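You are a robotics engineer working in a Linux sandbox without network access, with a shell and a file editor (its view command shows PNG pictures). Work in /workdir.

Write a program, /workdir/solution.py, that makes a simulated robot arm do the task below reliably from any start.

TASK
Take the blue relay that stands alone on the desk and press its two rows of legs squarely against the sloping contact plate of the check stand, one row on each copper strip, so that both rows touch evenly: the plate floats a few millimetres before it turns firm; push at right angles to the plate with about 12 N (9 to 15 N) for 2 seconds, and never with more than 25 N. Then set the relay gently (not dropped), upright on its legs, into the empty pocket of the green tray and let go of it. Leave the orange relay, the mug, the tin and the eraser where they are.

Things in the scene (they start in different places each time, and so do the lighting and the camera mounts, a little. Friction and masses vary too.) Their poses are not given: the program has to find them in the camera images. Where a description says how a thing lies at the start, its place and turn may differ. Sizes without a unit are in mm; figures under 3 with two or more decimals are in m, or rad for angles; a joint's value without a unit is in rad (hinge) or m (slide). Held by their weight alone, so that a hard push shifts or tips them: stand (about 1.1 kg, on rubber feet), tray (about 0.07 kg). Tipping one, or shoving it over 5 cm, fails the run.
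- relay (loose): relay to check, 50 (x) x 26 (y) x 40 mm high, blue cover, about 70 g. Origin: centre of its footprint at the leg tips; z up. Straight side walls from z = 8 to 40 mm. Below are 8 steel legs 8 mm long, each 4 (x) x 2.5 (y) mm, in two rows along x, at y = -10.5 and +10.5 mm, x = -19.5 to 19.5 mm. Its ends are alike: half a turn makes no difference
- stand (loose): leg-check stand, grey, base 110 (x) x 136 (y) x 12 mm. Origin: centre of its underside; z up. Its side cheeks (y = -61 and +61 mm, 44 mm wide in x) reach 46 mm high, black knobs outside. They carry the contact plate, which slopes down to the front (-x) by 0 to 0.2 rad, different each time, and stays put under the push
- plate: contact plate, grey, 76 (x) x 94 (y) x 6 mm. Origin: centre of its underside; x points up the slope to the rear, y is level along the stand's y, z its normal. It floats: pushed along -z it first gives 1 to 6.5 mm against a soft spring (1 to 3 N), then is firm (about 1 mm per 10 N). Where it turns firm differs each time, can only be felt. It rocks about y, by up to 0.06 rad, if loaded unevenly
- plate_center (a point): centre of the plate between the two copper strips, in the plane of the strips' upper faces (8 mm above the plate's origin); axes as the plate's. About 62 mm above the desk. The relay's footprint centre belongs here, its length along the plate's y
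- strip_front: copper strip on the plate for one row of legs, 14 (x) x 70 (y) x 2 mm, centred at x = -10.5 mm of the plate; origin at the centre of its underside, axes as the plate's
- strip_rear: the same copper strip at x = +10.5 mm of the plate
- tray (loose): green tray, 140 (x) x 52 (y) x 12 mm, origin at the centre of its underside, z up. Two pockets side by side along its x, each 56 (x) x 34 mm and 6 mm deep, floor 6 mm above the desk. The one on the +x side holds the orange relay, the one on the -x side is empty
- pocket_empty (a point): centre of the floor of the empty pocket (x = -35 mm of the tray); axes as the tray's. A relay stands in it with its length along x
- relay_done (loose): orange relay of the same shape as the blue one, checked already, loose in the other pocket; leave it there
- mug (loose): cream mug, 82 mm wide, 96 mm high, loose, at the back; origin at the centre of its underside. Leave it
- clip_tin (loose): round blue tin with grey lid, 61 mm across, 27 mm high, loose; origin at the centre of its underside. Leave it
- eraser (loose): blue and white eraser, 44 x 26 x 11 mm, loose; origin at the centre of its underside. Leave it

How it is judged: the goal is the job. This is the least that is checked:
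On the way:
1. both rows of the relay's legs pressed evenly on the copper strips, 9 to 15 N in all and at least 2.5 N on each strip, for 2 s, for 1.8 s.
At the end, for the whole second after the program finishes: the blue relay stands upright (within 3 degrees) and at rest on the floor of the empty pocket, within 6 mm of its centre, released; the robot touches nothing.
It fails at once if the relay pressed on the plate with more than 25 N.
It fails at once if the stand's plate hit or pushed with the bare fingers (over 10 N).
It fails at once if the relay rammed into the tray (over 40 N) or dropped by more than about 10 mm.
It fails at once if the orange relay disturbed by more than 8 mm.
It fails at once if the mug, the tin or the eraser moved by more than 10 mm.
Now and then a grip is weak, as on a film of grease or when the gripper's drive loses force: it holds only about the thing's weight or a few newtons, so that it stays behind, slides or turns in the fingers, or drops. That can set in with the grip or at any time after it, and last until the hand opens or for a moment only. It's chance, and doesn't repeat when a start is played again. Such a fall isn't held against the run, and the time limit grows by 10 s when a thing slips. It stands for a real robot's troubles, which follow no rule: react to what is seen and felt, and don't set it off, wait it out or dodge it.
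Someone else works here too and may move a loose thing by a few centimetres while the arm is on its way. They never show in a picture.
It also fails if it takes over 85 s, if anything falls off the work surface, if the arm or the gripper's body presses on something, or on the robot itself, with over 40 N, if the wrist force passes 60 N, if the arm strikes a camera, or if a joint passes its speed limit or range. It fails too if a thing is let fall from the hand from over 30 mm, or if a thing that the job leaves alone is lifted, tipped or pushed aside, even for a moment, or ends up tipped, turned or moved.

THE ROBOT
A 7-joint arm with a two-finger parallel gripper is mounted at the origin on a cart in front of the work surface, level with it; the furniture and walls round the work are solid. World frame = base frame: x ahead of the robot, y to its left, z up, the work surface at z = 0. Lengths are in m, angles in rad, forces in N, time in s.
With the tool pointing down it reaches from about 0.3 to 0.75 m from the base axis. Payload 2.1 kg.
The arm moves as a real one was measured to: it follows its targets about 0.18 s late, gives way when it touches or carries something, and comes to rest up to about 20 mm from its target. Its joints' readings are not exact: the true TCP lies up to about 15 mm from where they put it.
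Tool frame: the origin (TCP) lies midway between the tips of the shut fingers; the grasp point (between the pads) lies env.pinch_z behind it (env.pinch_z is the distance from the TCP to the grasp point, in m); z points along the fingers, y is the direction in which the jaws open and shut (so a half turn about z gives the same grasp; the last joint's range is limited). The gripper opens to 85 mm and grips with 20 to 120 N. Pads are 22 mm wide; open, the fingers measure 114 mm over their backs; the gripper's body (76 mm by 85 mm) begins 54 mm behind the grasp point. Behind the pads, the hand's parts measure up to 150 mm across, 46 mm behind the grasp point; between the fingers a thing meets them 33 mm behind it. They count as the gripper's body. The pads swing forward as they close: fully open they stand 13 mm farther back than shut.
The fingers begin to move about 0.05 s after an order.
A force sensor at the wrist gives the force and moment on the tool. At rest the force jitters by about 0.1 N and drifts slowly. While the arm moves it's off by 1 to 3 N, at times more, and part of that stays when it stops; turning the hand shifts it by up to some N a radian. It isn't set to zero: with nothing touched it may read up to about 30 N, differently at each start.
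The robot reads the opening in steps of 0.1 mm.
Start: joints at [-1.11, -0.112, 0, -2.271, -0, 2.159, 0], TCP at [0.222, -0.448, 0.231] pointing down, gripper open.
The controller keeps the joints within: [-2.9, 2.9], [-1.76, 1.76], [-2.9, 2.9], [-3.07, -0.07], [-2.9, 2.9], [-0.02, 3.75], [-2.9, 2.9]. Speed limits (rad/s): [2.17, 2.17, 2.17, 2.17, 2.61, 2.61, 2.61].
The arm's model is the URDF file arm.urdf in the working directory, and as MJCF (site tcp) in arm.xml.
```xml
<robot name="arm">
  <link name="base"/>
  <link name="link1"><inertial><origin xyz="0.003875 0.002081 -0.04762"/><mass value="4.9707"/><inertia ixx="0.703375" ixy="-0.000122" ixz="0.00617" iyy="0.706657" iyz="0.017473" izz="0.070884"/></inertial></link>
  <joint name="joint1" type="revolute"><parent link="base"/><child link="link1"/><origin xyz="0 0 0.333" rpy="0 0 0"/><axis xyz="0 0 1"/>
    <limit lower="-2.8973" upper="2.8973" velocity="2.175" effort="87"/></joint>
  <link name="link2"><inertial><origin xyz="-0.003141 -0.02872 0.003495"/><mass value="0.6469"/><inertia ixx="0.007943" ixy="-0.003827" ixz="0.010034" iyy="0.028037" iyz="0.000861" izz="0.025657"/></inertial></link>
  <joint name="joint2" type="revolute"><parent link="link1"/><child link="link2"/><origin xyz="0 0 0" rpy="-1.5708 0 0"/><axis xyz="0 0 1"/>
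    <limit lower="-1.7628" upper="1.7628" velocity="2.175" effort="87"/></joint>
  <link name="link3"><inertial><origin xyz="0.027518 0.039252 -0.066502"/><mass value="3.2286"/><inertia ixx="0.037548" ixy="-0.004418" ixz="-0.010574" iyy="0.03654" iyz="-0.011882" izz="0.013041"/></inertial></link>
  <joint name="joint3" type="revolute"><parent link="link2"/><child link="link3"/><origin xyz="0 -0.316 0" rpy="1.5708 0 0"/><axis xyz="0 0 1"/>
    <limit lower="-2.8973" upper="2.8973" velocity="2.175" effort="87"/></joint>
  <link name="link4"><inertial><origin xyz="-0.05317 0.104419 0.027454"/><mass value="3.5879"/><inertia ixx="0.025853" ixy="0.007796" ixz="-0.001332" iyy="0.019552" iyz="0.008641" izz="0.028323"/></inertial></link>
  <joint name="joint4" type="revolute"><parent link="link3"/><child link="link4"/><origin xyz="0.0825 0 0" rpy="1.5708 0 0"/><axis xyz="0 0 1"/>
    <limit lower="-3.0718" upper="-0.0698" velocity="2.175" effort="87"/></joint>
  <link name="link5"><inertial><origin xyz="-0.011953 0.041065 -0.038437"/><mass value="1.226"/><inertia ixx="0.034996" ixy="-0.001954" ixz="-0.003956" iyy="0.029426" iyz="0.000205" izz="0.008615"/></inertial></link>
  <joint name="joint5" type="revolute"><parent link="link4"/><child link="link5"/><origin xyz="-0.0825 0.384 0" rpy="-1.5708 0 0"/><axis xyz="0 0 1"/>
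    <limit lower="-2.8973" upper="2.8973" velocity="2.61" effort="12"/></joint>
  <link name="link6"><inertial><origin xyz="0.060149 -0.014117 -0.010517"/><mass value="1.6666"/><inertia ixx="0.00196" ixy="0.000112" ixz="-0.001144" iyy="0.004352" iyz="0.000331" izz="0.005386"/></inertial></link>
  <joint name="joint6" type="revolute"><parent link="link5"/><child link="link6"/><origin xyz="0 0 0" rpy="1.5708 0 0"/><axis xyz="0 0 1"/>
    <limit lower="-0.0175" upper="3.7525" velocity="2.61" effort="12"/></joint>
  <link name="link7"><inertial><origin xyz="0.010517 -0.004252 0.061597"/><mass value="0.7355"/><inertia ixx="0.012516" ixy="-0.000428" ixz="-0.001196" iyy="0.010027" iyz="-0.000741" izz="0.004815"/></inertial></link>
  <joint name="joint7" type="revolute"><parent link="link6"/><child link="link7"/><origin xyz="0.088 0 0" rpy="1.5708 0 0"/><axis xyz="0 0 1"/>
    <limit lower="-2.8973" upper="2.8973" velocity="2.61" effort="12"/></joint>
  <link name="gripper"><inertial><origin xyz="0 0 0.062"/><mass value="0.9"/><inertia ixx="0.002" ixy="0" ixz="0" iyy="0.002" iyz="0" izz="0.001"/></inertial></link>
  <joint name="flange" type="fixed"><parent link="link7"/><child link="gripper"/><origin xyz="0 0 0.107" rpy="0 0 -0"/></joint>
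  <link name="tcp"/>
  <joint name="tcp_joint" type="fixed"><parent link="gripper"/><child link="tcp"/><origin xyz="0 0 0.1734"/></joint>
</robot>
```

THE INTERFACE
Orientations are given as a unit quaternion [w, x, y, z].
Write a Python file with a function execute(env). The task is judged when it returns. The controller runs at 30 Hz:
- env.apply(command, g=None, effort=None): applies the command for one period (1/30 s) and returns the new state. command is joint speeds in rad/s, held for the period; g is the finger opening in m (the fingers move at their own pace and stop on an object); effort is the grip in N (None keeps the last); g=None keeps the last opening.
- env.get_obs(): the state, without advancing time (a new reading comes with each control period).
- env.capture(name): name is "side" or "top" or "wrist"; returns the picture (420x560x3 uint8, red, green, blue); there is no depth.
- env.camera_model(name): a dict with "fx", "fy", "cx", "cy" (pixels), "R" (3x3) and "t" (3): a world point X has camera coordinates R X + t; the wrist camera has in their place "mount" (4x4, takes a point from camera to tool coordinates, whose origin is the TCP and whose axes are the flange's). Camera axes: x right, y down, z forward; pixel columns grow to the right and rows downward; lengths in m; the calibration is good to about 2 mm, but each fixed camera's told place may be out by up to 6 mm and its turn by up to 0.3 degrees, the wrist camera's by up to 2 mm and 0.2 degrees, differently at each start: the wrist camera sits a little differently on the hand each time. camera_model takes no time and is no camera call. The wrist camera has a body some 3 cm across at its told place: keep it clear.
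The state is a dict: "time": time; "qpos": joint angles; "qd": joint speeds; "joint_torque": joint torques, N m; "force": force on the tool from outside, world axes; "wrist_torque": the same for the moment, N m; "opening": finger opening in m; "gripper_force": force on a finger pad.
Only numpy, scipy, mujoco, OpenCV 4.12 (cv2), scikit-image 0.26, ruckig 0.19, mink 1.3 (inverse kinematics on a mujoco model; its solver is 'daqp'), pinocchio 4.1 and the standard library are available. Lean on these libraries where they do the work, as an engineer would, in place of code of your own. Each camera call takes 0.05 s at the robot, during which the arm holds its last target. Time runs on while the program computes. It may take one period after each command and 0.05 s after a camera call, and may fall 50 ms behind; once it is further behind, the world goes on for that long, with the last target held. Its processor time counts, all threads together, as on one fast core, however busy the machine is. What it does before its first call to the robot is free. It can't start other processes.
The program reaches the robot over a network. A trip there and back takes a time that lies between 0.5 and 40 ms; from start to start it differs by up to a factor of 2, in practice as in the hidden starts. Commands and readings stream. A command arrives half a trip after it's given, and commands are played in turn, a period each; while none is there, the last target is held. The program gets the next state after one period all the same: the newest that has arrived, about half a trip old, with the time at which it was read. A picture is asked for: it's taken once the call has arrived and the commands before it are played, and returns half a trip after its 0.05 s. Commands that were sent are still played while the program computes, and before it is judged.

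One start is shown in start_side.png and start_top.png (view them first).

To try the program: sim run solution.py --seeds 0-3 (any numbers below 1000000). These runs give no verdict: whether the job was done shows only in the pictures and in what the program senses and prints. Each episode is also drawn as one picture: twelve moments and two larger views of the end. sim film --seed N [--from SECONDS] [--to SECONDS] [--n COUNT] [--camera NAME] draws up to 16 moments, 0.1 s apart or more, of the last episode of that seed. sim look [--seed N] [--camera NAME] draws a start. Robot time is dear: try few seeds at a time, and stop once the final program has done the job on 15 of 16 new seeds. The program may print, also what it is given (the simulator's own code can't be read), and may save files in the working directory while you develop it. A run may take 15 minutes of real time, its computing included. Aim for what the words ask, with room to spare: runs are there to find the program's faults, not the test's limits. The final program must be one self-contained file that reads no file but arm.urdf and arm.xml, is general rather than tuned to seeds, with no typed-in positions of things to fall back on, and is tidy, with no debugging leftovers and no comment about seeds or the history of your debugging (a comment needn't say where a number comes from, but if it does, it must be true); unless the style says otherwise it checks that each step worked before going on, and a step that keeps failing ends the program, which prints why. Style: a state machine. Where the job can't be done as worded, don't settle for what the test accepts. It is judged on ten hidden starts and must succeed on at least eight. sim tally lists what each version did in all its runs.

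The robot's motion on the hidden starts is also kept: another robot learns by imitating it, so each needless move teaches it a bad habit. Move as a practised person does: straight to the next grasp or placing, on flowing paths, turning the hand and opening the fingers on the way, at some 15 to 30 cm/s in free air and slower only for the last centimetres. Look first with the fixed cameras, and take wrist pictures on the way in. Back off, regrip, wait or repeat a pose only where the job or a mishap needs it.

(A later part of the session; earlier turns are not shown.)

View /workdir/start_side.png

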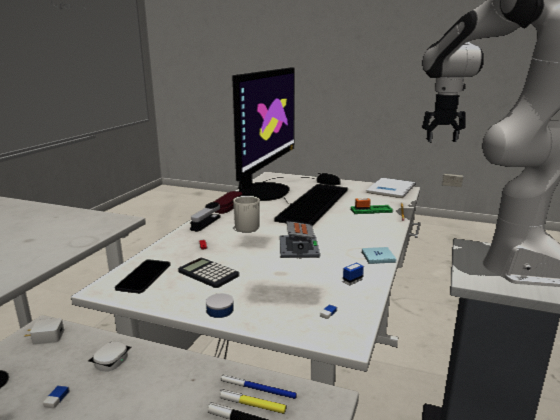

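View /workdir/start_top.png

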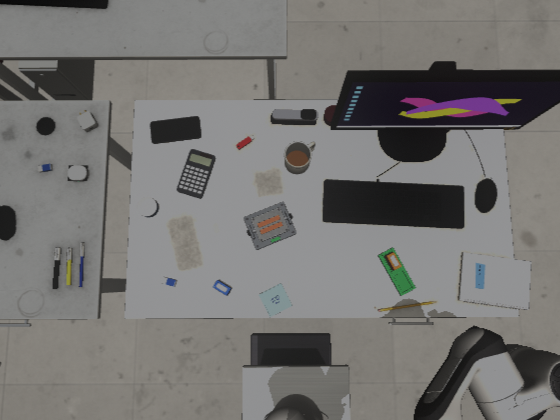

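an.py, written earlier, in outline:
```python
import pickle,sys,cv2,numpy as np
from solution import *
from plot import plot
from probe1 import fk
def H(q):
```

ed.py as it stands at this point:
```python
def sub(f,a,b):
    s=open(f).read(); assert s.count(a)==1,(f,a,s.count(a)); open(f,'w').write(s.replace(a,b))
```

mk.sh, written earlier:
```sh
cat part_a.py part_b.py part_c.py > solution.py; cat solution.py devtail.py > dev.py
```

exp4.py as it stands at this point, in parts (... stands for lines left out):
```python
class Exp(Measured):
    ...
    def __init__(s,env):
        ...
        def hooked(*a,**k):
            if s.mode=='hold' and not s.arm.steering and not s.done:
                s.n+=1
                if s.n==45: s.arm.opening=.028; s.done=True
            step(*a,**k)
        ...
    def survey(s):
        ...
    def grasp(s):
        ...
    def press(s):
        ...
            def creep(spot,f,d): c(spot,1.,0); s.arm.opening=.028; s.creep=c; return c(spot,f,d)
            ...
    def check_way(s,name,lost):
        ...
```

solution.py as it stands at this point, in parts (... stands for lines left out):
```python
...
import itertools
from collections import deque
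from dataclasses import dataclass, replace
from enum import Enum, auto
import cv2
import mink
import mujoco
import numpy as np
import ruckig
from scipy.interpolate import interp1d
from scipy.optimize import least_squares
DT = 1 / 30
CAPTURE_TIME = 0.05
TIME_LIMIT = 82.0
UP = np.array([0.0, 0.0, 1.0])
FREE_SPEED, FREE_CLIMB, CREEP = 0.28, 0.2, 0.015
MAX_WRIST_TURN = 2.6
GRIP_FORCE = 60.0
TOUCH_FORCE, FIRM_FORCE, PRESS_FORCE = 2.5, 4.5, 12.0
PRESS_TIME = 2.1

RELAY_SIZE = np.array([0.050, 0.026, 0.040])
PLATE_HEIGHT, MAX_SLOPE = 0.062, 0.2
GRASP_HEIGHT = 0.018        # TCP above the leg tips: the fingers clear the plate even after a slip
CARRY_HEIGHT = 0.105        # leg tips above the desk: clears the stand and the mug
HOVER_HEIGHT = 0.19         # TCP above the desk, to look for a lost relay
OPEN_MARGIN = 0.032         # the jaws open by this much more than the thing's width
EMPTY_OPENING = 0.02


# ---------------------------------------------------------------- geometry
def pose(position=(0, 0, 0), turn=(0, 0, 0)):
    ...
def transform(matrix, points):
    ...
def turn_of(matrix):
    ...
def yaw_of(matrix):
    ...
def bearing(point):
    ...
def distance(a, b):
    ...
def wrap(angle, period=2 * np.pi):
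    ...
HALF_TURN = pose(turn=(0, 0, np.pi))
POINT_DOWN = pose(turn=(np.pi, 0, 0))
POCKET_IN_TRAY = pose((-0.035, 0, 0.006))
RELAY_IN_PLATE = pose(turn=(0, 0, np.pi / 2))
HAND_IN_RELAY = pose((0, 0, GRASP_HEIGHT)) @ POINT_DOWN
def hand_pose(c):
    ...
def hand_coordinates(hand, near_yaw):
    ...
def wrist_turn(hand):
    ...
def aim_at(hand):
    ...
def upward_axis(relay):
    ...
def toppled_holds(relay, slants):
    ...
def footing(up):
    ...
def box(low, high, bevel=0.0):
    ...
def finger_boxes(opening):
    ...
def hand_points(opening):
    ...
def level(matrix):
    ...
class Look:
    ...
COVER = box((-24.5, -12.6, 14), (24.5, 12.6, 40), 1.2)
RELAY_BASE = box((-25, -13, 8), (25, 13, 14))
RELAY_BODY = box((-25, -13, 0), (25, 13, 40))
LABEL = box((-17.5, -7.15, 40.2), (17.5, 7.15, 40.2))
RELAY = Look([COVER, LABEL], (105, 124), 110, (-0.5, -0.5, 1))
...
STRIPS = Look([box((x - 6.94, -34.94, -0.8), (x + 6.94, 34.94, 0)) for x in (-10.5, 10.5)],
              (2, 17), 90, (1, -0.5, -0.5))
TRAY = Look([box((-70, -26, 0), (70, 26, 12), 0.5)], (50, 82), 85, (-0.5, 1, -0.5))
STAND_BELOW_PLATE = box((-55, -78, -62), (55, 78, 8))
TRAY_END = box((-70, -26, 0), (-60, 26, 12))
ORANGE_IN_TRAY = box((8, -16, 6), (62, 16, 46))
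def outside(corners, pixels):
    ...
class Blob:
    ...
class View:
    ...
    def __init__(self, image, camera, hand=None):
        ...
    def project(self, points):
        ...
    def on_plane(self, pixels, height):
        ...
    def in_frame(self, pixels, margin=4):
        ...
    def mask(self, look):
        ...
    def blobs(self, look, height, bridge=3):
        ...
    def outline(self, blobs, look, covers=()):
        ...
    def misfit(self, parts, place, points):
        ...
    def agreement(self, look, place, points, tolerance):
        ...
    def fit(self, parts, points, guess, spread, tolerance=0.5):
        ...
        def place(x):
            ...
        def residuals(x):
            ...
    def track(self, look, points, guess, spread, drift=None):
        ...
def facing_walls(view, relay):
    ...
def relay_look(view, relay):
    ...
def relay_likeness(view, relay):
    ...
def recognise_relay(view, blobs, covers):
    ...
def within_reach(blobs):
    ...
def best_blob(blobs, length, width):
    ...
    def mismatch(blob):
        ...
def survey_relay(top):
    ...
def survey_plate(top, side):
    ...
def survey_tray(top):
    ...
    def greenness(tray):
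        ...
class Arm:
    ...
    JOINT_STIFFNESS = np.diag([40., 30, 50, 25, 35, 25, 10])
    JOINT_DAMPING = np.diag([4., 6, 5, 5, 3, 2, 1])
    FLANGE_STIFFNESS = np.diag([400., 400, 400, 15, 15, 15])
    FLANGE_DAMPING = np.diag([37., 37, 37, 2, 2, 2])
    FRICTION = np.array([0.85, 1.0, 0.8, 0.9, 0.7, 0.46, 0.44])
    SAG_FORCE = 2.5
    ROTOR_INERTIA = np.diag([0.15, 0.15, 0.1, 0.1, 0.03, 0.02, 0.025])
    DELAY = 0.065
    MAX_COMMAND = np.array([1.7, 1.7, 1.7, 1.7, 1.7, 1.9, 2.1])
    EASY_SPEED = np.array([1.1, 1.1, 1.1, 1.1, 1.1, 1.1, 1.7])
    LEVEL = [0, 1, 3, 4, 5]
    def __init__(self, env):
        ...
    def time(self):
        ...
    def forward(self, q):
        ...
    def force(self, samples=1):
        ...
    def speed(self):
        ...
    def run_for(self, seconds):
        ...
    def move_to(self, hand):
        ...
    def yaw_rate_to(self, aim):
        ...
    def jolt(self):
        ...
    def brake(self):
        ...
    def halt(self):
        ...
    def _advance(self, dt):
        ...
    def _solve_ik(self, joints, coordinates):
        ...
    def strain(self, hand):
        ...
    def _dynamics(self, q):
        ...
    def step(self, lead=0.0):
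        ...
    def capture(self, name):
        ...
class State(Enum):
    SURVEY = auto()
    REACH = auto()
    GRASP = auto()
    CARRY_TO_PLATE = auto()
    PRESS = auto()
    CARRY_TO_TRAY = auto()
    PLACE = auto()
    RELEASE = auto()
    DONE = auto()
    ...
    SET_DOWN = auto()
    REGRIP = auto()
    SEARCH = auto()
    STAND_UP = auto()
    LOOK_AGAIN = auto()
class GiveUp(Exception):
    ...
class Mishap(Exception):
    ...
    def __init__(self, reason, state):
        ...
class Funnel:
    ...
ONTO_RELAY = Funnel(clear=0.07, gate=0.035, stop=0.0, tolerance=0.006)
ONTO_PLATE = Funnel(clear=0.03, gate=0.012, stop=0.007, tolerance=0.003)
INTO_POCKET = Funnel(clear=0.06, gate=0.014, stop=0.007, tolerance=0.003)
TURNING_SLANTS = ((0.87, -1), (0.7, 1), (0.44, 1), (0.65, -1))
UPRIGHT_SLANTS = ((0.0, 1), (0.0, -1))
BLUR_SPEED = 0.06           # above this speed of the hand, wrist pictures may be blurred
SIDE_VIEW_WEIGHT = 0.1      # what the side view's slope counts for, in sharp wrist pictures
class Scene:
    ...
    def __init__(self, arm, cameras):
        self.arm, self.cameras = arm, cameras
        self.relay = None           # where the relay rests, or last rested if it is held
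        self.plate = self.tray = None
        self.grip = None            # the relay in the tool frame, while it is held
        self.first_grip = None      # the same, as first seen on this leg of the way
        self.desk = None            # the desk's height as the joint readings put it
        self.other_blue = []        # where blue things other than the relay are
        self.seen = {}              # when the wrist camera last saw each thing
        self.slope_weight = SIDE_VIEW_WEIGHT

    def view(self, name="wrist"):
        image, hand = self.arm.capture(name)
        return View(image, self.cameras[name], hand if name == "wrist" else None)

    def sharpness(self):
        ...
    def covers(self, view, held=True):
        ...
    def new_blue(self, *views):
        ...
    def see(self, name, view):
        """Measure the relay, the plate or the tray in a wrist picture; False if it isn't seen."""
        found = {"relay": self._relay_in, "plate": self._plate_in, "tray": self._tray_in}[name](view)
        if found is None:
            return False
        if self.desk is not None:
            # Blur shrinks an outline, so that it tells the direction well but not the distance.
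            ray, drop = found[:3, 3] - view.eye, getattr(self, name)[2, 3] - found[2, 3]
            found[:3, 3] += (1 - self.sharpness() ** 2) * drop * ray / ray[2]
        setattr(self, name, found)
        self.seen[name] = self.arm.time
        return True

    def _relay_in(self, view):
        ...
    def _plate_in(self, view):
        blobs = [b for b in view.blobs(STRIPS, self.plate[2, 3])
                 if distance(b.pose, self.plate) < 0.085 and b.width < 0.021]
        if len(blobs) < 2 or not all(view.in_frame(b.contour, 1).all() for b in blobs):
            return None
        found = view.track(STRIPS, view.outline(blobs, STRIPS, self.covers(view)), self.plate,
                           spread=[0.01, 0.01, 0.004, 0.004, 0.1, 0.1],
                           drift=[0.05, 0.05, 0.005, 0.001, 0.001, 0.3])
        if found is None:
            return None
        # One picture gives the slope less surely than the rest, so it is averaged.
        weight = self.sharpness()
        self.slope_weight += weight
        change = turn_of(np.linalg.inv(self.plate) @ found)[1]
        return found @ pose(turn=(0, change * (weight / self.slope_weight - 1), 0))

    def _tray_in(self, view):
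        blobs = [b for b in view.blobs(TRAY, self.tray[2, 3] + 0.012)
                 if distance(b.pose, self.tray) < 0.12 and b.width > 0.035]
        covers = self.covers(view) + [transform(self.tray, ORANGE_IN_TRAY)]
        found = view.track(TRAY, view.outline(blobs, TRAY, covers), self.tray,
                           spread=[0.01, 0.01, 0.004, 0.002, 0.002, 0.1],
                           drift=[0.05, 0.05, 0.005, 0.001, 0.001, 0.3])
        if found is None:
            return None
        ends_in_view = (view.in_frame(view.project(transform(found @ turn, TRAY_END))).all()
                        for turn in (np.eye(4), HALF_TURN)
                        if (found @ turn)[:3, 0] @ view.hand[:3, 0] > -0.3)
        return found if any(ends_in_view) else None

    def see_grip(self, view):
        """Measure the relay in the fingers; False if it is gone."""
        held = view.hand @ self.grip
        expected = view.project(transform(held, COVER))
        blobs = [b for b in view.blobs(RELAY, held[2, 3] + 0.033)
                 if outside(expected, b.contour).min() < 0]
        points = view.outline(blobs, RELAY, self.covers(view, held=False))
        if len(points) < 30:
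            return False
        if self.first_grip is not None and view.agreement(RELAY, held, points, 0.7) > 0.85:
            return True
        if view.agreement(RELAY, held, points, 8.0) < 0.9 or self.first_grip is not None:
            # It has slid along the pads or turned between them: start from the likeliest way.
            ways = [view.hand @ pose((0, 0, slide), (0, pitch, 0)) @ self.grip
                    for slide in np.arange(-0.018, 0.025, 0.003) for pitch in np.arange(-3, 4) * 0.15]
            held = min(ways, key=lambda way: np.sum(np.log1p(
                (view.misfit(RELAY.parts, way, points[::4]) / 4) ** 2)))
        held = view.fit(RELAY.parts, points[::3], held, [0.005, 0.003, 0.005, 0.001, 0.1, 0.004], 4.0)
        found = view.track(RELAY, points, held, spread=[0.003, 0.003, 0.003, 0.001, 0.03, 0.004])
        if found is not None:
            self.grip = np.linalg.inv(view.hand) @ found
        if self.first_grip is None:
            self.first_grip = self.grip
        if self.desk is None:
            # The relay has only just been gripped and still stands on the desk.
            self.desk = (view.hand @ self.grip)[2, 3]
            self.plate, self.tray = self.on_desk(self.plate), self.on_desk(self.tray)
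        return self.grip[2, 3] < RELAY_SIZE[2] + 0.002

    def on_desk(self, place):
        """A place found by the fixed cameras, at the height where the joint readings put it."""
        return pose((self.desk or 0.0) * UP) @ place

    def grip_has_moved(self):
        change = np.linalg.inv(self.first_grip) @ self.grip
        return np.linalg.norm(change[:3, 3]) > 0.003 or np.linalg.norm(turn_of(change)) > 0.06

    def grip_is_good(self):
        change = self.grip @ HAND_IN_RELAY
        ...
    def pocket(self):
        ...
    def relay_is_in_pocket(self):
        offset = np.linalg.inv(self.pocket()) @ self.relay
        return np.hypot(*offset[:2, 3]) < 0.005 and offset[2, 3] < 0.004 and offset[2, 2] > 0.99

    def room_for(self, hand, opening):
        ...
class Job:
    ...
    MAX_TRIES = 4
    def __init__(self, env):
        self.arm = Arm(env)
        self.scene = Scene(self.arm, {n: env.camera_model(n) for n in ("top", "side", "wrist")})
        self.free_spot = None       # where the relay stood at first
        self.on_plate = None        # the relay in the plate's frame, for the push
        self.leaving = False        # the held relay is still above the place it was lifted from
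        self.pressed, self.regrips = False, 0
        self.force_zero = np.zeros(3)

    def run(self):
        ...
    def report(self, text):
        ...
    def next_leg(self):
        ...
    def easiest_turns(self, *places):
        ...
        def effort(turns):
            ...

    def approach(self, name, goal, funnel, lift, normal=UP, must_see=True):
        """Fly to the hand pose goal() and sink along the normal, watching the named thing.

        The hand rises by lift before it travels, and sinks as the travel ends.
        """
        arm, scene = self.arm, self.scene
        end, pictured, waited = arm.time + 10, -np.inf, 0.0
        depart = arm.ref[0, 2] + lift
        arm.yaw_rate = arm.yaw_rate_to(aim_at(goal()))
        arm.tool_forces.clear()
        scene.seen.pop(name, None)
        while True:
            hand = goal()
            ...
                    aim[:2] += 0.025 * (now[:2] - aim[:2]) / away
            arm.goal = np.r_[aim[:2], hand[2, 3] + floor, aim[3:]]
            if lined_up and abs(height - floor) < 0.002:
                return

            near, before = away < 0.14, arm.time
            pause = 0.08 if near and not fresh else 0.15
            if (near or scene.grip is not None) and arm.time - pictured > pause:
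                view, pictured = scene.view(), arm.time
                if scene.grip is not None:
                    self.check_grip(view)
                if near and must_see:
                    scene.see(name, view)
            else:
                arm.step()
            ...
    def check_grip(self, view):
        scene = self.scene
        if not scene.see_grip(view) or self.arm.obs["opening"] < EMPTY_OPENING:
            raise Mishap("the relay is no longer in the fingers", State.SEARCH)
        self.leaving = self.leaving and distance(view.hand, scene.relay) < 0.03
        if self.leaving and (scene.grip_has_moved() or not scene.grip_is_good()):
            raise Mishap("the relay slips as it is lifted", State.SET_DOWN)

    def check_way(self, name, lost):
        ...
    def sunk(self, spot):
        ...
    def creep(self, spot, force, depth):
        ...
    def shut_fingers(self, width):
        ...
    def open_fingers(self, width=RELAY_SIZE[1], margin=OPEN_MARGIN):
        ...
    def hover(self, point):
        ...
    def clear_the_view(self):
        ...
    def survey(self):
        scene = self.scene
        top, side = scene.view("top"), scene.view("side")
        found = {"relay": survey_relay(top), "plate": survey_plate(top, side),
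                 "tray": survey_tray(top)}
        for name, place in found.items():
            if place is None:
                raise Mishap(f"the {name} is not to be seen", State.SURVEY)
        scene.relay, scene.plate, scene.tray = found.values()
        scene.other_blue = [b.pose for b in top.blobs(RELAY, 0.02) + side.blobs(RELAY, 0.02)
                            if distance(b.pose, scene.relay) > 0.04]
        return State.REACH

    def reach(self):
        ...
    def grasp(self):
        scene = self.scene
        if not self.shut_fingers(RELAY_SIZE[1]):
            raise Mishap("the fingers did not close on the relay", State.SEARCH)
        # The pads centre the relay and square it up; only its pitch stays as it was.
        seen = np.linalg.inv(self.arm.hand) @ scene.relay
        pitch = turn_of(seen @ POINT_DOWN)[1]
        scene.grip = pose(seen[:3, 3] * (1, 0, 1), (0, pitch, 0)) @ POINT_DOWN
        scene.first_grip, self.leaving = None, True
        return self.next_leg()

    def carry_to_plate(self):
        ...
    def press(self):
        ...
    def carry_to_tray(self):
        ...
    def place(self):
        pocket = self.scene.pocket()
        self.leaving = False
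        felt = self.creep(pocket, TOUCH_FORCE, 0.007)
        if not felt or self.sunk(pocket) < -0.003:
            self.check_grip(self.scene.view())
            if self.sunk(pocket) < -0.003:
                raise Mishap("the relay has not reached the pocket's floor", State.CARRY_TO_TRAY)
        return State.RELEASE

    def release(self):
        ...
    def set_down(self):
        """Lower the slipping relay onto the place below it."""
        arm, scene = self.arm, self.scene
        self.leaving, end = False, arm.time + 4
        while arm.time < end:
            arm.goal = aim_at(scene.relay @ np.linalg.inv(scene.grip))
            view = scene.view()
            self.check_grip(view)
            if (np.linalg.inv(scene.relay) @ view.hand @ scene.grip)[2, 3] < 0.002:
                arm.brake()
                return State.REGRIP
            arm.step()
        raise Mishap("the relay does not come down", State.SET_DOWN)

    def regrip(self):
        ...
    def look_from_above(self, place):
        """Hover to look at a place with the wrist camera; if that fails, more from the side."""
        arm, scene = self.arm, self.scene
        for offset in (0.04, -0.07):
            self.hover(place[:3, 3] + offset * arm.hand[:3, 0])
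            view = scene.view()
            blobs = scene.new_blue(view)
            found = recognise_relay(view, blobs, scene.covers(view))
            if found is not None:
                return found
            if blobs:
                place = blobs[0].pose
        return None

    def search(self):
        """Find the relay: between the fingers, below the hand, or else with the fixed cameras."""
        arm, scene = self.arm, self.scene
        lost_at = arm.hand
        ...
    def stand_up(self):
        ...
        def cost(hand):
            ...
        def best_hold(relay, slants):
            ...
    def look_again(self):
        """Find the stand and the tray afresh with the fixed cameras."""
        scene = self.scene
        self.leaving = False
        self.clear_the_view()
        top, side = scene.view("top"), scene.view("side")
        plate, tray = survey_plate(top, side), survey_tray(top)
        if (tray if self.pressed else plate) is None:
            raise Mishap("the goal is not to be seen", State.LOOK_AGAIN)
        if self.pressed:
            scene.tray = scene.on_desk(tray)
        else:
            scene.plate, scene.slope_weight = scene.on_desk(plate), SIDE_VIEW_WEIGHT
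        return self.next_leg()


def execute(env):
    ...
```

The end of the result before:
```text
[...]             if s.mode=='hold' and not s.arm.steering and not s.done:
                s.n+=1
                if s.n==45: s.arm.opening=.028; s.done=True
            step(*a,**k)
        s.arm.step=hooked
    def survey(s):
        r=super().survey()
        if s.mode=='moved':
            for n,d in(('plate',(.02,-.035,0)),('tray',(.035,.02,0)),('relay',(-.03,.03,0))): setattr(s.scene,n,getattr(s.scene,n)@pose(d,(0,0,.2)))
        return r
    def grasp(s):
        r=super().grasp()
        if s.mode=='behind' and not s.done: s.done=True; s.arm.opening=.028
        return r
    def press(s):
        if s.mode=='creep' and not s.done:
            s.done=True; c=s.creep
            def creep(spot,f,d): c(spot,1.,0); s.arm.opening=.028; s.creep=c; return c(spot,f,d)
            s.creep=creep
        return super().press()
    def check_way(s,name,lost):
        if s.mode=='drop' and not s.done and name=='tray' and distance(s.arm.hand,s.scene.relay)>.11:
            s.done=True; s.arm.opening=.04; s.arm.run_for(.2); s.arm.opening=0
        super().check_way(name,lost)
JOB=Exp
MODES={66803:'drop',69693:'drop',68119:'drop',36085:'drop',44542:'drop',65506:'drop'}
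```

```bash
cd /workdir && sed -i "s/^MODES=.*/MODES={55813:'moved',71251:'creep',68119:'drop',39195:'behind'}/" exp4.py && cat dev.py exp4.py > dev1.py && sim run dev1.py --seeds 5,11,12,15 | grep -v ' grip '
```

```text
seed 5: ran (32.37 s, 0.23 s of it while the program computed)
  peaks (forces smoothed over 0.04 s; joint_speed as a share of its limit): {'wrist_N': 11.84, 'joint_speed': 0.74}
  printed:
       TEST drop
      0.0 s  SURVEY
      0.2 s  REACH
      3.9 s  GRASP
      4.3 s  CARRY_TO_PLATE
      6.3 s  PRESS
      9.8 s    pressed with 12.1 N
            slope 0.057 n=2.3 plate moved [ -0.7   0.1  -5.8   0.  -19.2  -0.7] relay in plate [ 0.8  0.2 -0.9  0.2 20.   0.1]
     10.0 s  CARRY_TO_TRAY
     11.5 s    the fingers have shut on nothing
     11.5 s  SEARCH
     13.1 s  STAND_UP
     22.6 s  REACH
     25.6 s  GRASP
     26.0 s  CARRY_TO_TRAY
     29.3 s  PLACE
     29.9 s  RELEASE
     31.0 s  done: the relay stands in the pocket, 1.5 mm from its centre
            in pocket [-0.2 -1.4  0.4 -2.1 -0.9 -5.9]
    d/r_68119.pkl
seed 11: ran (17.07 s)
  peaks (forces smoothed over 0.04 s; joint_speed as a share of its limit): {'wrist_N': 11.65, 'joint_speed': 0.48}
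  printed:
       TEST moved
      0.0 s  SURVEY
      0.2 s  REACH
      4.6 s  GRASP
      4.9 s  CARRY_TO_PLATE
      7.6 s  PRESS
     11.0 s    pressed with 12.1 N
            slope 0.067 n=1.3 plate moved [-0.6 -0.1 -3.  -0.   2.9  2.6] relay in plate [ 0.2  0.5 -0.4  0.1 -2.9 -2.1]
     11.2 s  CARRY_TO_TRAY
     14.1 s  PLACE
     14.7 s  RELEASE
     15.8 s  done: the relay stands in the pocket, 1.5 mm from its centre
            in pocket [ 1.3 -0.7  2.1 -1.8 -2.3 -0.4]
    d/r_55813.pkl
seed 12: ran (19.12 s, 0.17 s of it while the program computed)
  peaks (forces smoothed over 0.04 s; joint_speed as a share of its limit): {'wrist_N': 11.18, 'joint_speed': 0.58}
  printed:
       TEST behind
      0.0 s  SURVEY
      0.2 s  REACH
      2.0 s  GRASP
      2.4 s  CARRY_TO_PLATE
      2.7 s    the relay slips as it is lifted
      2.7 s  SET_DOWN
      2.8 s  REGRIP
      3.5 s  GRASP
      3.9 s    the fingers did not close on the relay
      3.9 s  SEARCH
      5.4 s  REACH
      6.7 s  GRASP
      7.1 s  CARRY_TO_PLATE
     10.3 s  PRESS
     13.9 s    pressed with 12.0 N
            slope 0.107 n=1.8 plate moved [-0.9 -0.4 -5.8  0.  -1.1  1.2] relay in plate [ 0.5  0.7 -0.7  0.1  2.  -0.2]
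     14.1 s  CARRY_TO_TRAY
     16.1 s  PLACE
     16.7 s  RELEASE
     17.8 s  done: the relay stands in the pocket, 1.3 mm from its centre
            in pocket [ 0.9 -1.   1.1 -0.9 -0.7 -7.8]
    d/r_39195.pkl
seed 15: ran (18.94 s)
  peaks (forces smoothed over 0.04 s; joint_speed as a share of its limit): {'wrist_N': 11.26, 'joint_speed': 0.56}
  printed:
       TEST creep
      0.0 s  SURVEY
      0.2 s  REACH
      2.9 s  GRASP
      3.2 s  CARRY_TO_PLATE
      7.0 s  PRESS
      8.3 s    the plate does not turn firm: the relay slides
      8.3 s  REGRIP
      9.3 s  GRASP
      9.5 s  CARRY_TO_PLATE
      9.9 s  PRESS
     13.5 s    pressed with 12.0 N
            slope 0.145 n=5.0 plate moved [-0.3 -0.4 -7.5  0.   3.4 -0.6] relay in plate [-0.2  0.3 -0.5 -0.6 -3.   0.3]
     13.7 s  CARRY_TO_TRAY
     16.0 s  PLACE
     16.6 s  RELEASE
     17.6 s  done: the relay stands in the pocket, 2.8 mm from its centre
            in pocket [ 2.8 -0.5  3.3  0.8 -4.9  5.8]
    d/r_71251.pkl
seed 5 drawn, picture: /workdir/pics/film_66_5.png
seed 11 drawn, picture: /workdir/pics/film_66_11.png
seed 12 drawn, picture: /workdir/pics/film_66_12.png
seed 15 drawn, picture: /workdir/pics/film_66_15.png
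4 run
```

```bash
cd /workdir && python3 - <<'E'
from an import *
L=pickle.load(open('d/r_39195.pkl','rb'))['LOG']
for l in L:
    if 1.9<l['time']<4.2: print('%.2f'%l['time'],'%.1f %.0f'%(l['opening']*1e3,l['gripper_force']),H(l['qpos'])[:3,3]*1e3,l['force'],l['relay'][:3,3]*1e3,None if l['grip'] is None else six(l['grip']@POINT_DOWN))
E
python3 an.py d/r_39195.pkl 1.5 6.8 | cut -c1-150
```

View /workdir/pics/W.png

```text
1.92 58.0 0 [ 380.1 -265.7   38.3] [ 1.3  6.4 -1.2] [ 379.6 -265.4    2.8] None
2.01 58.0 0 [ 379.8 -265.5   29.3] [ 2.   5.9 -1.8] [ 379.4 -265.1    3.1] None
2.04 58.0 0 [ 379.6 -265.4   26.3] [ 2.4  6.3 -0.9] [ 379.4 -265.1    3.1] None
2.08 56.5 0 [ 379.3 -265.2   23.7] [ 2.5  6.2 -2. ] [ 379.4 -265.1    3.1] None
2.11 52.1 0 [ 379.1 -265.    21.8] [ 2.5  6.7 -2.8] [ 379.4 -265.1    3.1] None
2.14 47.3 0 [ 378.9 -264.9   20.6] [ 1.7  6.4 -2.7] [ 379.4 -265.1    3.1] None
2.17 42.3 0 [ 378.8 -264.8   20.1] [ 1.8  6.6 -2.3] [ 379.4 -265.1    3.1] None
2.21 37.3 0 [ 378.8 -264.8   20. ] [ 1.2  6.5 -1.7] [ 379.4 -265.1    3.1] None
2.24 32.3 0 [ 378.9 -264.9   20.1] [ 1.9  6.2 -1.3] [ 379.4 -265.1    3.1] None
2.27 27.2 0 [ 378.9 -264.9   20.1] [ 2.7  6.7 -0.9] [ 379.4 -265.1    3.1] None
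2.31 24.5 60 [ 379.1 -265.    20.5] [ 1.8  5.6 -1.8] [ 379.4 -265.1    3.1] None
2.34 24.5 60 [ 379.4 -265.2   21. ] [ 1.4  5.9 -2. ] [ 379.4 -265.1    3.1] None
2.38 24.5 60 [ 379.5 -265.3   21.1] [ 1.7  6.3 -1.8] [ 379.4 -265.1    3.1] None
2.41 24.5 60 [ 379.5 -265.3   21.1] [ 1.2  6.1 -2.5] [ 379.4 -265.1    3.1] [-0.2  0.  18.  -0.  -0.9 -0. ]
2.49 27.9 0 [ 379.5 -265.3   21.1] [ 1.3  6.2 -1.4] [ 379.4 -265.1    3.1] [ 0.3  0.8 16.9 -0.1  8.1  1.7]
2.52 28.0 0 [ 379.5 -265.3   21.1] [ 1.8  6.1 -1.1] [ 379.4 -265.1    3.1] [ 0.3  0.8 16.9 -0.1  8.1  1.7]
2.56 28.0 0 [ 379.5 -265.3   21.2] [ 1.2  6.3 -1.7] [ 379.4 -265.1    3.1] [ 0.3  0.8 16.9 -0.1  8.1  1.7]
2.59 28.0 0 [ 379.6 -265.4   21.5] [ 1.8  6.2 -2. ] [ 379.4 -265.1    3.1] [ 0.3  0.8 16.9 -0.1  8.1  1.7]
2.62 28.0 0 [ 379.8 -265.5   22.4] [ 0.8  6.6 -2.6] [ 379.4 -265.1    3.1] [ 0.3  0.8 16.9 -0.1  8.1  1.7]
2.66 28.0 0 [ 379.9 -265.6   24. ] [ 1.5  6.6 -2.9] [ 379.4 -265.1    3.1] [ 0.3  0.8 16.9 -0.1  8.1  1.7]
2.75 28.0 0 [ 380.2 -265.8   32.8] [ 1.4  5.9 -2.8] [ 379.4 -265.1    3.1] [-0.   1.1 20.5 -0.1  5.   3.2]
2.83 28.0 0 [ 380.6 -266.1   45. ] [ 2.   6.1 -2.9] [ 379.4 -265.1    3.1] [-0.3  1.4 29.5 -0.1  4.6  3.7]
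2.87 28.0 0 [ 380.6 -266.    50.7] [ 1.  7. -3.] [ 379.4 -265.1    3.1] [-0.3  1.4 29.5 -0.1  4.6  3.7]
2.90 28.0 0 [ 380.6 -266.1   56.6] [ 1.5  5.7 -1.7] [ 379.4 -265.1    3.1] [-0.3  1.4 29.5 -0.1  4.6  3.7]
2.93 28.0 0 [ 380.5 -266.    62.6] [ 0.7  5.2 -1.5] [ 379.4 -265.1    3.1] [-0.3  1.4 29.5 -0.1  4.6  3.7]
2.97 28.0 0 [ 380.6 -265.9   68.4] [ 1.   5.7 -1.9] [ 379.4 -265.1    3.1] [-0.3  1.4 29.5 -0.1  4.6  3.7]
3.00 28.0 0 [ 380.7 -265.9   73.9] [ 1.5  6.2 -1.2] [ 379.4 -265.1    3.1] [-0.3  1.4 29.5 -0.1  4.6  3.7]
3.03 28.0 0 [ 380.9 -265.9   78.8] [ 1.9  5.7 -1.5] [ 379.4 -265.1    3.1] [-0.3  1.4 29.5 -0.1  4.6  3.7]
3.07 29.4 0 [ 381.  -265.8   83.1] [ 1.4  6.  -0.4] [ 379.4 -265.1    3.1] [-0.3  1.4 29.5 -0.1  4.6  3.7]
3.10 34.0 0 [ 381.1 -265.9   86.7] [ 1.7  5.9 -1.1] [ 379.4 -265.1    3.1] [-0.3  1.4 29.5 -0.1  4.6  3.7]
3.13 36.7 0 [ 381.2 -265.9   89.5] [ 1.7  6.  -0.7] [ 379.4 -265.1    3.1] [-0.3  1.4 29.5 -0.1  4.6  3.7]
3.17 36.9 0 [ 381.3 -265.9   91.6] [ 1.4  5.7 -0.5] [ 379.4 -265.1    3.1] [-0.3  1.4 29.5 -0.1  4.6  3.7]
3.25 37.0 0 [ 381.4 -266.    93.9] [ 1.5  6.3 -0.8] [ 381.2 -265.6   63.9] None
3.28 37.0 0 [ 381.3 -266.    94. ] [ 1.6  5.9 -1.4] [ 381.2 -265.6   63.9] None
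3.32 37.0 0 [ 381.2 -265.9   93.8] [ 1.9  6.  -0.7] [ 381.2 -265.6   63.9] None
3.35 37.0 0 [ 381.  -265.8   93.3] [ 1.6  6.3 -0.7] [ 381.2 -265.6   63.9] None
3.38 37.0 0 [ 380.8 -265.6   92.4] [ 1.7  6.1 -1.2] [ 381.2 -265.6   63.9] None
3.42 37.0 0 [ 380.9 -265.5   91.1] [ 2.1  6.1 -1.2] [ 381.2 -265.6   63.9] None
3.45 37.0 0 [ 381.  -265.4   89.7] [ 1.5  5.8 -1. ] [ 381.2 -265.6   63.9] None
3.48 37.0 0 [ 381.2 -265.3   88.1] [ 1.3  6.2 -1.6] [ 381.2 -265.6   63.9] None
3.52 37.0 0 [ 381.3 -265.3   86.6] [ 1.2  6.5 -1.7] [ 381.2 -265.6   63.9] None
3.55 35.6 0 [ 381.3 -265.3   85.4] [ 1.   6.5 -1.8] [ 381.2 -265.6   63.9] None
3.58 31.1 0 [ 381.2 -265.3   84.5] [ 1.6  6.2 -2.1] [ 381.2 -265.6   63.9] None
3.62 26.2 0 [ 381.1 -265.2   83.9] [ 1.5  6.2 -1.8] [ 381.2 -265.6   63.9] None
3.65 21.2 0 [ 381.  -265.1   83.4] [ 1.8  6.2 -1.1] [ 381.2 -265.6   63.9] None
3.68 16.2 0 [ 380.8 -265.    83.1] [ 2.1  6.1 -1.3] [ 381.2 -265.6   63.9] None
3.72 11.2 0 [ 380.7 -264.9   82.7] [ 1.5  6.3 -1.4] [ 381.2 -265.6   63.9] None
3.75 6.2 0 [ 380.6 -264.8   82.5] [ 1.7  6.3 -1.7] [ 381.2 -265.6   63.9] None
3.78 1.4 0 [ 380.5 -264.8   82.2] [ 1.3  6.  -1.5] [ 381.2 -265.6   63.9] None
3.82 0.1 0 [ 380.4 -264.7   82. ] [ 1.5  6.2 -1.5] [ 381.2 -265.6   63.9] None
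3.85 0.0 0 [ 380.4 -264.7   81.9] [ 1.5  6.3 -1.8] [ 381.2 -265.6   63.9] None
3.88 0.0 0 [ 380.4 -264.7   81.8] [ 1.7  6.1 -1.6] [ 381.2 -265.6   63.9] None
3.92 0.0 0 [ 380.4 -264.7   81.8] [ 1.4  6.2 -1.6] [ 381.2 -265.6   63.9] None
3.95 1.4 0 [ 380.4 -264.7   81.8] [ 1.9  6.5 -1.4] [ 381.2 -265.6   63.9] None
3.98 5.9 0 [ 380.4 -264.7   81.8] [ 1.6  6.2 -1.2] [ 381.2 -265.6   63.9] None
4.02 10.8 0 [ 380.5 -264.8   81.8] [ 1.7  6.5 -1.2] [ 381.2 -265.6   63.9] None
4.05 15.8 0 [ 380.5 -264.9   81.8] [ 1.3  6.5 -1.2] [ 381.2 -265.6   63.9] None
4.08 20.7 0 [ 380.5 -264.9   81.9] [ 1.6  6.5 -1.5] [ 381.2 -265.6   63.9] None
4.12 25.8 0 [ 380.6 -265.    81.9] [ 1.5  6.1 -1.2] [ 381.2 -265.6   63.9] None
4.15 30.8 0 [ 380.6 -265.    81.9] [ 1.4  6.3 -1.6] [ 381.2 -265.6   63.9] None
4.18 35.8 0 [ 380.7 -265.1   81.9] [ 1.4  6.2 -1.3] [ 381.2 -265.6   63.9] None
 1.67 z 55 grip None ['relay'] [  379.6  -265.4     2.8    -0.2     0.1 -1267.4]
 1.92 z 37 grip None ['relay'] [  379.4  -265.1     3.1    -0.3     0.1 -1266.6]
 2.41 z 21 grip [ 0.3  0.8 16.9 -0.1  8.1  1.7] [] [  379.4  -265.1     3.1    -0.3     0.1 -1266.6]
 2.66 z 24 grip [-0.   1.1 20.5 -0.1  5.   3.2] [] [  379.4  -265.1     3.1    -0.3     0.1 -1266.6]
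 2.75 z 33 grip [-0.3  1.4 29.5 -0.1  4.6  3.7] [] [  379.4  -265.1     3.1    -0.3     0.1 -1266.6]
 3.17 z 91 grip None [] [  381.2  -265.6    63.9    -0.7     0.9 -1269.5]
 4.22 z 81 grip None [] [  381.2  -265.6    63.9    -0.7     0.9 -1269.5]
 5.38 z191 grip None [] 
 5.56 z191 grip None ['relay'] [  380.6  -268.2    -1.2    -9.2    -9.6 -1271.6]
 5.82 z183 grip None ['relay'] [  380.4  -268.     -1.2    -9.2    -9.6 -1271.5]
 6.07 z139 grip None ['relay'] [  380.2  -268.2    -1.     -9.1    -9.5 -1272. ]
 6.32 z 88 grip None ['relay'] [  380.1  -267.9    -0.7    -8.9    -9.5 -1270.7]
 6.58 z 39 grip None ['relay'] [  379.9  -267.6    -0.     -8.8    -9.3 -1269.8]
```

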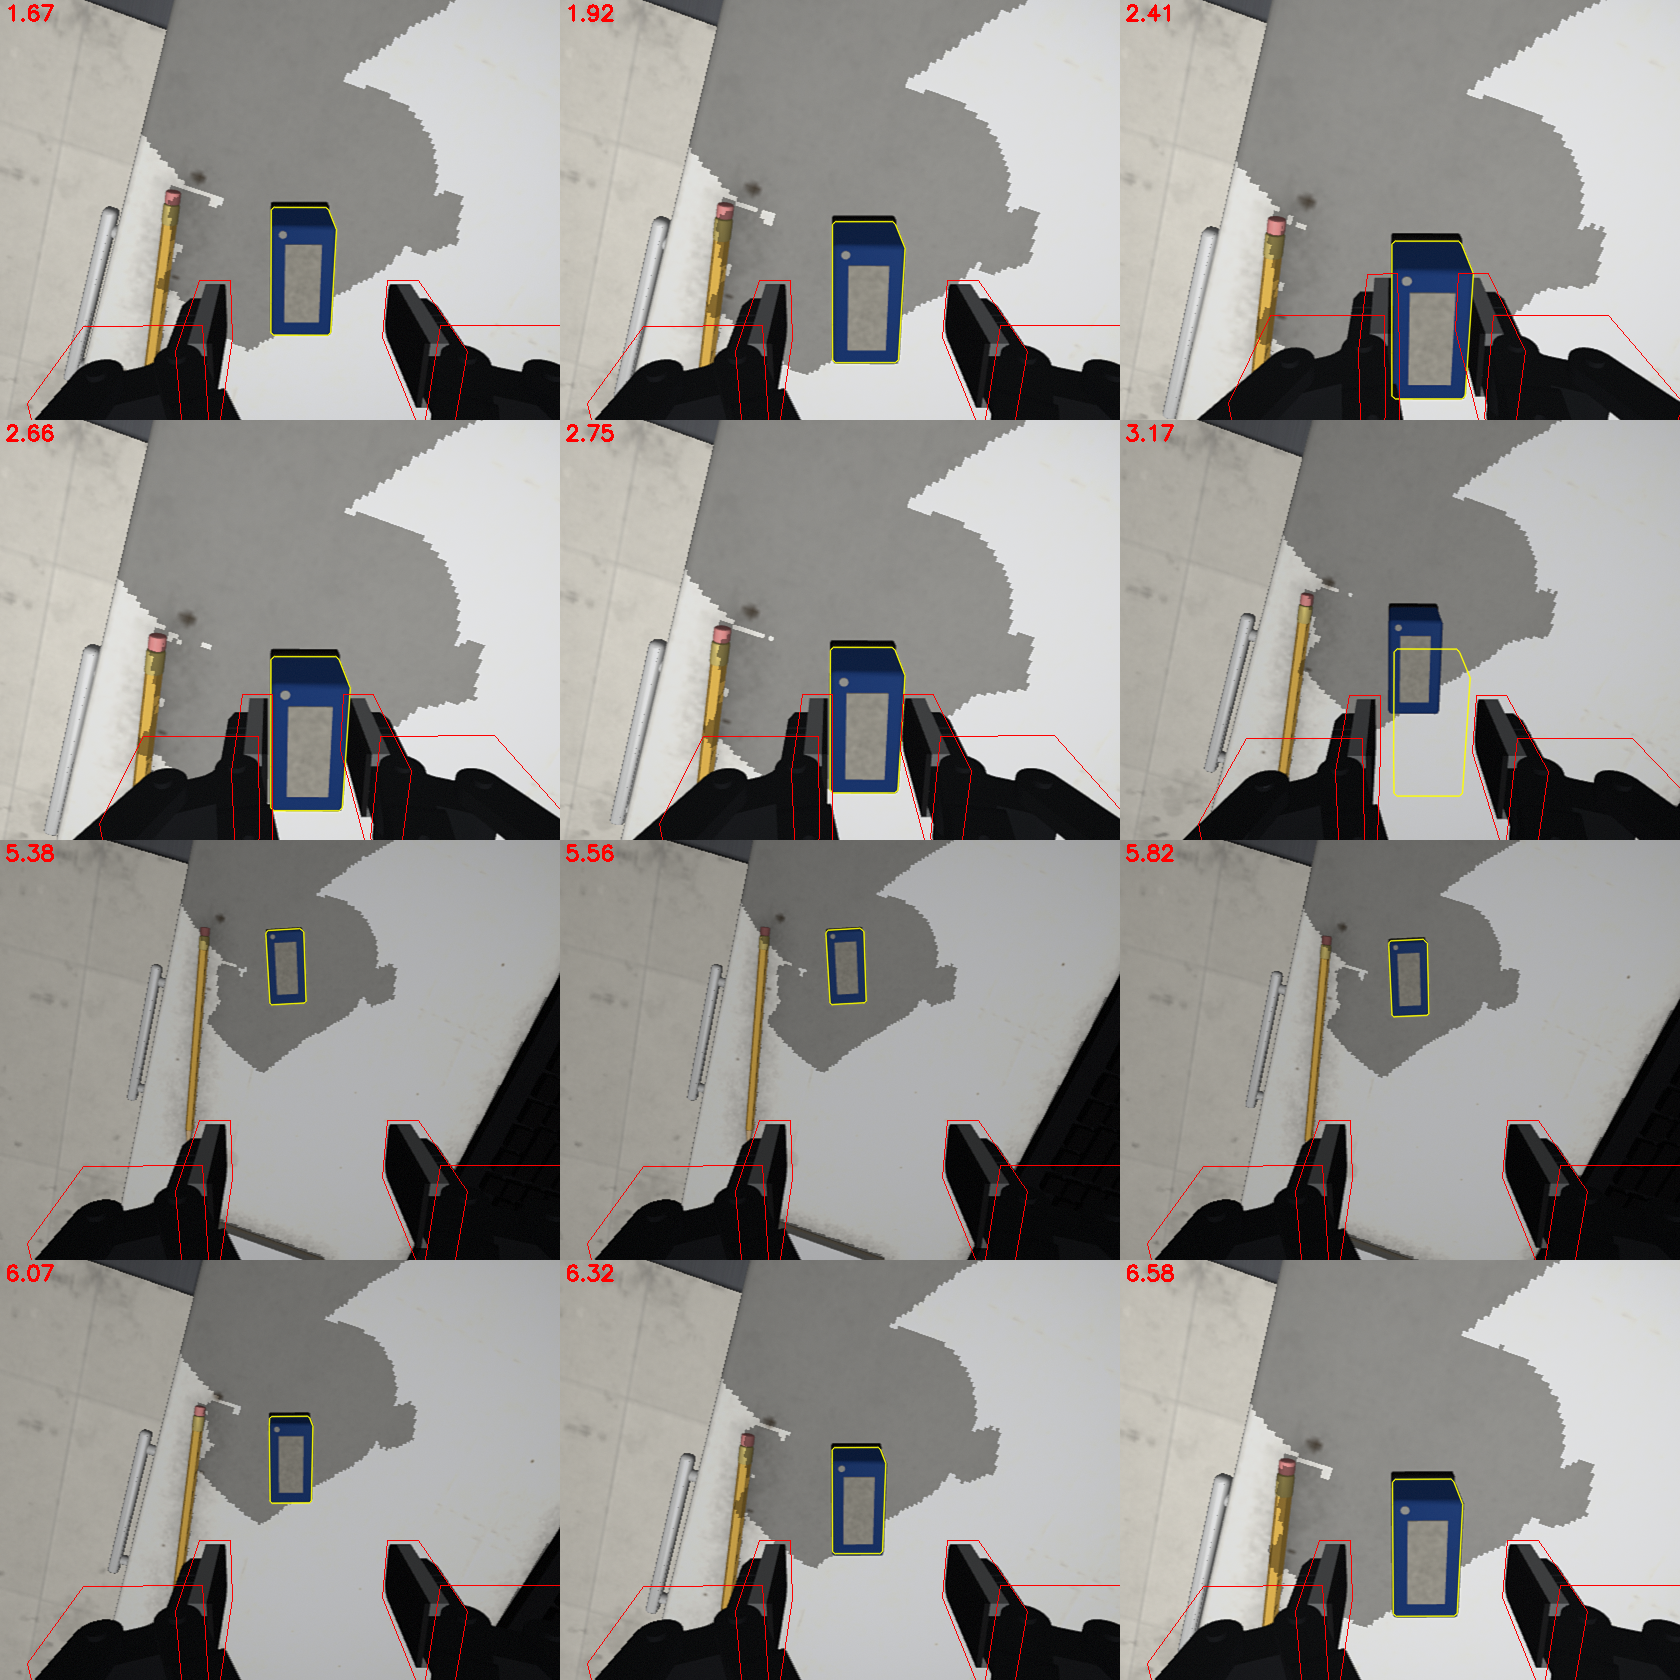

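```bash
cd /workdir && python3 - <<'E'
from ed import sub
f='part_c.py'
sub(f,'''        if found is None:
            return False
        if self.desk is not None:
            # Blur shrinks an outline, so that it tells the direction well but not the distance.
            ray, drop = found[:3, 3] - view.eye, getattr(self, name)[2, 3] - found[2, 3]
            found[:3, 3] += (1 - self.sharpness() ** 2) * drop * ray / ray[2]
        setattr(self, name, found)
        self.seen[name] = self.arm.time
        return True
''','''        if found is not None:
            setattr(self, name, found)
            self.seen[name] = self.arm.time
        return found is not None

    def _keep_height(self, found, known, view):
        """Blur shrinks an outline: slide what was found along the line of sight to the known height."""
        ray = found[:3, 3] - view.eye
        rise = (1 - self.sharpness() ** 2) * (known[2, 3] - found[2, 3])
        return pose(rise * ray / ray[2]) @ found
''')
sub(f,'''        return found @ pose(turn=(0, change * (weight / self.slope_weight - 1), 0))''','''        found = found @ pose(turn=(0, change * (weight / self.slope_weight - 1), 0))
        return self._keep_height(found, self.plate, view)''')
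sub(f,'return found if any(ends_in_view) else None','return self._keep_height(found, self.tray, view) if any(ends_in_view) else None')
sub(f,'''        if self.desk is None:
            # The relay has only just been gripped and still stands on the desk.
            self.desk = (view.hand @ self.grip)[2, 3]
            self.plate, self.tray = self.on_desk(self.plate), self.on_desk(self.tray)
''','')
sub(f,'''            self.grip = np.linalg.inv(view.hand) @ found
''','''            self.grip = np.linalg.inv(view.hand) @ found
        elif view.agreement(RELAY, view.hand @ self.grip, points, 8.0) < 0.5:
            return False
''')
sub(f,'''    def on_desk(self, place):
        """A place found by the fixed cameras, at the height where the joint readings put it."""
        return pose((self.desk or 0.0) * UP) @ place

''','')
sub(f,'''        self.desk = None            # the desk's height as the joint readings put it
''','')
sub(f,'''        self.slope_weight = SIDE_VIEW_WEIGHT
''','''        self.pictured = -np.inf     # when the last picture was taken
        self.slope_weight = SIDE_VIEW_WEIGHT
''')
sub(f,'''        image, hand = self.arm.capture(name)
''','''        image, hand = self.arm.capture(name)
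        self.pictured = self.arm.time
''')
sub(f,'end, pictured, waited = arm.time + 10, -np.inf, 0.0','end, waited = arm.time + 10, 0.0')
sub(f,'''arm.time - pictured > pause:
                view, pictured = scene.view(), arm.time''','''arm.time - scene.pictured > pause:
                view = scene.view()''')
sub(f,'''        self.on_plate = None ''','''        self.desk = None            # the desk, at the height where the joint readings put it
        self.on_plate = None ''')
sub(f,'''        scene.first_grip, self.leaving = None, True
        return self.next_leg()''','''        scene.first_grip, self.leaving = None, False
        view = scene.view()
        self.check_grip(view)
        scene.relay, self.leaving = view.hand @ scene.grip, True
        if self.desk is None:
            self.desk = pose(scene.relay[2, 3] * UP)
            scene.plate, scene.tray = self.desk @ scene.plate, self.desk @ scene.tray
        return self.next_leg()''')
sub(f,'scene.tray = scene.on_desk(tray)','scene.tray = self.desk @ tray')
sub(f,'scene.on_desk(plate)','self.desk @ plate')
sub(f,'''        scene = self.scene
        if not scene.see_grip(view) or self.arm.obs["opening"] < EMPTY_OPENING:
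''','''        scene, obs = self.scene, self.arm.obs
        seen = scene.see_grip(view)
        if obs["opening"] < EMPTY_OPENING or not seen and obs["gripper_force"] < 1:
''')
sub(f,'''        self.leaving = self.leaving and distance(view.hand, scene.relay) < 0.03
        if self.leaving and (''','''        self.leaving = self.leaving and distance(view.hand, scene.relay) < 0.03
        if self.leaving and seen and (''')
sub(f,'''            if (np.linalg.inv(scene.relay) @ view.hand @ scene.grip)[2, 3] < 0.002:
''','''            height = (np.linalg.inv(scene.relay) @ view.hand @ scene.grip)[2, 3]
            if height < 0.002 and max(arm.speed(), abs(arm.ref[1, 2])) < 0.02:
''')
sub(f,'offset[2, 3] < 0.004 and','offset[2, 3] < 0.008 and')
sub(f,'''        if not felt or self.sunk(pocket) < -0.003:
            self.check_grip(self.scene.view())
            if self.sunk(pocket) < -0.003:''','''        if not felt or self.sunk(pocket) < -RIM_HEIGHT * 0.75:
            self.check_grip(self.scene.view())
            if self.sunk(pocket) < -RIM_HEIGHT * 0.75:''')
sub('part_a.py','PLATE_HEIGHT, MAX_SLOPE = 0.062, 0.2\n','PLATE_HEIGHT, MAX_SLOPE = 0.062, 0.2\nRIM_HEIGHT = 0.006          # above the pocket\'s floor\n')
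sub(f,'''        if self.first_grip is None:
            self.first_grip = self.grip
''','''        if self.first_grip is None:
            self.first_grip = self.grip
''')
sub('exp4.py','''        return r
    def press''','''        if s.mode=='brief' and not s.done: s.done=True; s.arm.opening=.027; s.shut_at=s.arm.hand[2,3]+.003
        return r
    def press''')
sub('exp4.py','''            step(*a,**k)''','''            if s.arm.hand[2,3]>getattr(s,'shut_at',9): s.arm.opening=0; s.shut_at=9
            step(*a,**k)''')
E
sed -i "s/^MODES=.*/MODES={55813:'brief',71251:'brief',39195:'behind'}/" exp4.py; sh mk.sh; awk 'length>103{print FNR": "$0}' solution.py; cat dev.py exp4.py > dev1.py && sim run dev1.py --seeds 11,12,15
```

```text
744:         """Blur shrinks an outline: slide what was found along the line of sight to the known height."""
seed 11: ran (18.73 s)
  peaks (forces smoothed over 0.04 s; joint_speed as a share of its limit): {'wrist_N': 11.53, 'joint_speed': 0.43}
  printed:
       TEST brief
      0.0 s  SURVEY
      0.2 s  REACH
      4.3 s  GRASP
            4.72 grip True [ 0.3  0.  15.4 -0.2 14.6 -0.6] pad force 60 0.024624
      4.7 s  CARRY_TO_PLATE
            5.22 grip True [-1.4 -0.  27.5 -0.4  6.8 -1. ] pad force 61 0.024054000000000002
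      5.2 s    the relay slips as it is lifted
      5.2 s  SET_DOWN
      6.5 s  REGRIP
      7.2 s  GRASP
      7.6 s  CARRY_TO_PLATE
     10.0 s  PRESS
     13.4 s    pressed with 12.0 N
            slope 0.059 n=2.2 plate moved [-0.5 -0.5 -2.   0.  -2.   1.6] relay in plate [-0.   1.3 -0.5  1.1  2.1 -0.1]
     13.6 s  CARRY_TO_TRAY
     15.9 s  PLACE
     16.4 s  RELEASE
     17.4 s  done: the relay stands in the pocket, 0.9 mm from its centre
            in pocket [ 0.4 -0.8  5.5 -0.9 -1.   0.7]
    d/r_55813.pkl
seed 12: ran (16.67 s)
  peaks (forces smoothed over 0.04 s; joint_speed as a share of its limit): {'wrist_N': 10.88, 'joint_speed': 0.58}
  printed:
       TEST behind
      0.0 s  SURVEY
      0.2 s  REACH
      2.0 s  GRASP
      2.5 s  CARRY_TO_PLATE
            2.72 grip True [-0.   1.1 19.3 -0.1  5.1  2.6] pad force 0 0.028044000000000003
            2.97 grip False [-0.   1.1 19.3 -0.1  5.1  2.6] pad force 0 0.028044000000000003
      3.0 s    the relay is no longer in the fingers
      3.0 s  SEARCH
      3.2 s  REACH
      4.2 s  GRASP
      4.6 s  CARRY_TO_PLATE
      7.8 s  PRESS
     11.4 s    pressed with 12.0 N
            slope 0.116 n=1.8 plate moved [-1.  -0.3 -6.   0.   1.8  0.8] relay in plate [ 0.9  0.8 -2.7  0.3 -0.6  0.2]
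     11.6 s  CARRY_TO_TRAY
            11.78 grip True [-0.2  0.6 15.5 -0.3 -5.3 -0.2] pad force 64 0.02451
     13.8 s  PLACE
     14.3 s  RELEASE
     15.4 s  done: the relay stands in the pocket, 0.8 mm from its centre
            in pocket [ 0.4 -0.7  1.  -1.  -0.3 -5.1]
    d/r_39195.pkl
seed 15: ran (19.04 s, 0.05 s of it while the program computed)
  peaks (forces smoothed over 0.04 s; joint_speed as a share of its limit): {'wrist_N': 11.41, 'joint_speed': 0.56}
  printed:
       TEST brief
      0.0 s  SURVEY
      0.2 s  REACH
      2.9 s  GRASP
            3.33 grip True [ -0.1   2.2  15.9  -0.2 -18.7   1.7] pad force 61 0.02451
      3.3 s  CARRY_TO_PLATE
            3.58 grip True [  0.2   1.6  17.8  -0.5 -17.9   1.3] pad force 0 0.027018
            3.83 grip True [  0.2   2.3  29.3  -0.6 -16.5  -0.5] pad force 61 0.023826
      3.8 s    the relay slips as it is lifted
      3.8 s  SET_DOWN
      5.1 s  REGRIP
      5.8 s  GRASP
            6.15 grip True [ 0.2  2.2 19.9 -0.2  1.7 -1.7] pad force 60 0.024396
      6.2 s  CARRY_TO_PLATE
      9.7 s  PRESS
     13.3 s    pressed with 12.0 N
            slope 0.146 n=3.0 plate moved [-0.6 -0.3 -7.1  0.  -0.7 -1.8] relay in plate [ 0.6  0.8 -0.4  0.9  0.3  1.4]
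     13.5 s  CARRY_TO_TRAY
     16.1 s  PLACE
     16.6 s  RELEASE
     17.7 s  done: the relay stands in the pocket, 1.4 mm from its centre
            in pocket [ 0.7 -1.2  3.6 -0.8 -0.3 -3.5]
    d/r_71251.pkl
seed 11 drawn, picture: /workdir/pics/film_69_11.png
seed 12 drawn, picture: /workdir/pics/film_69_12.png
seed 15 drawn, picture: /workdir/pics/film_69_15.png
3 run
```

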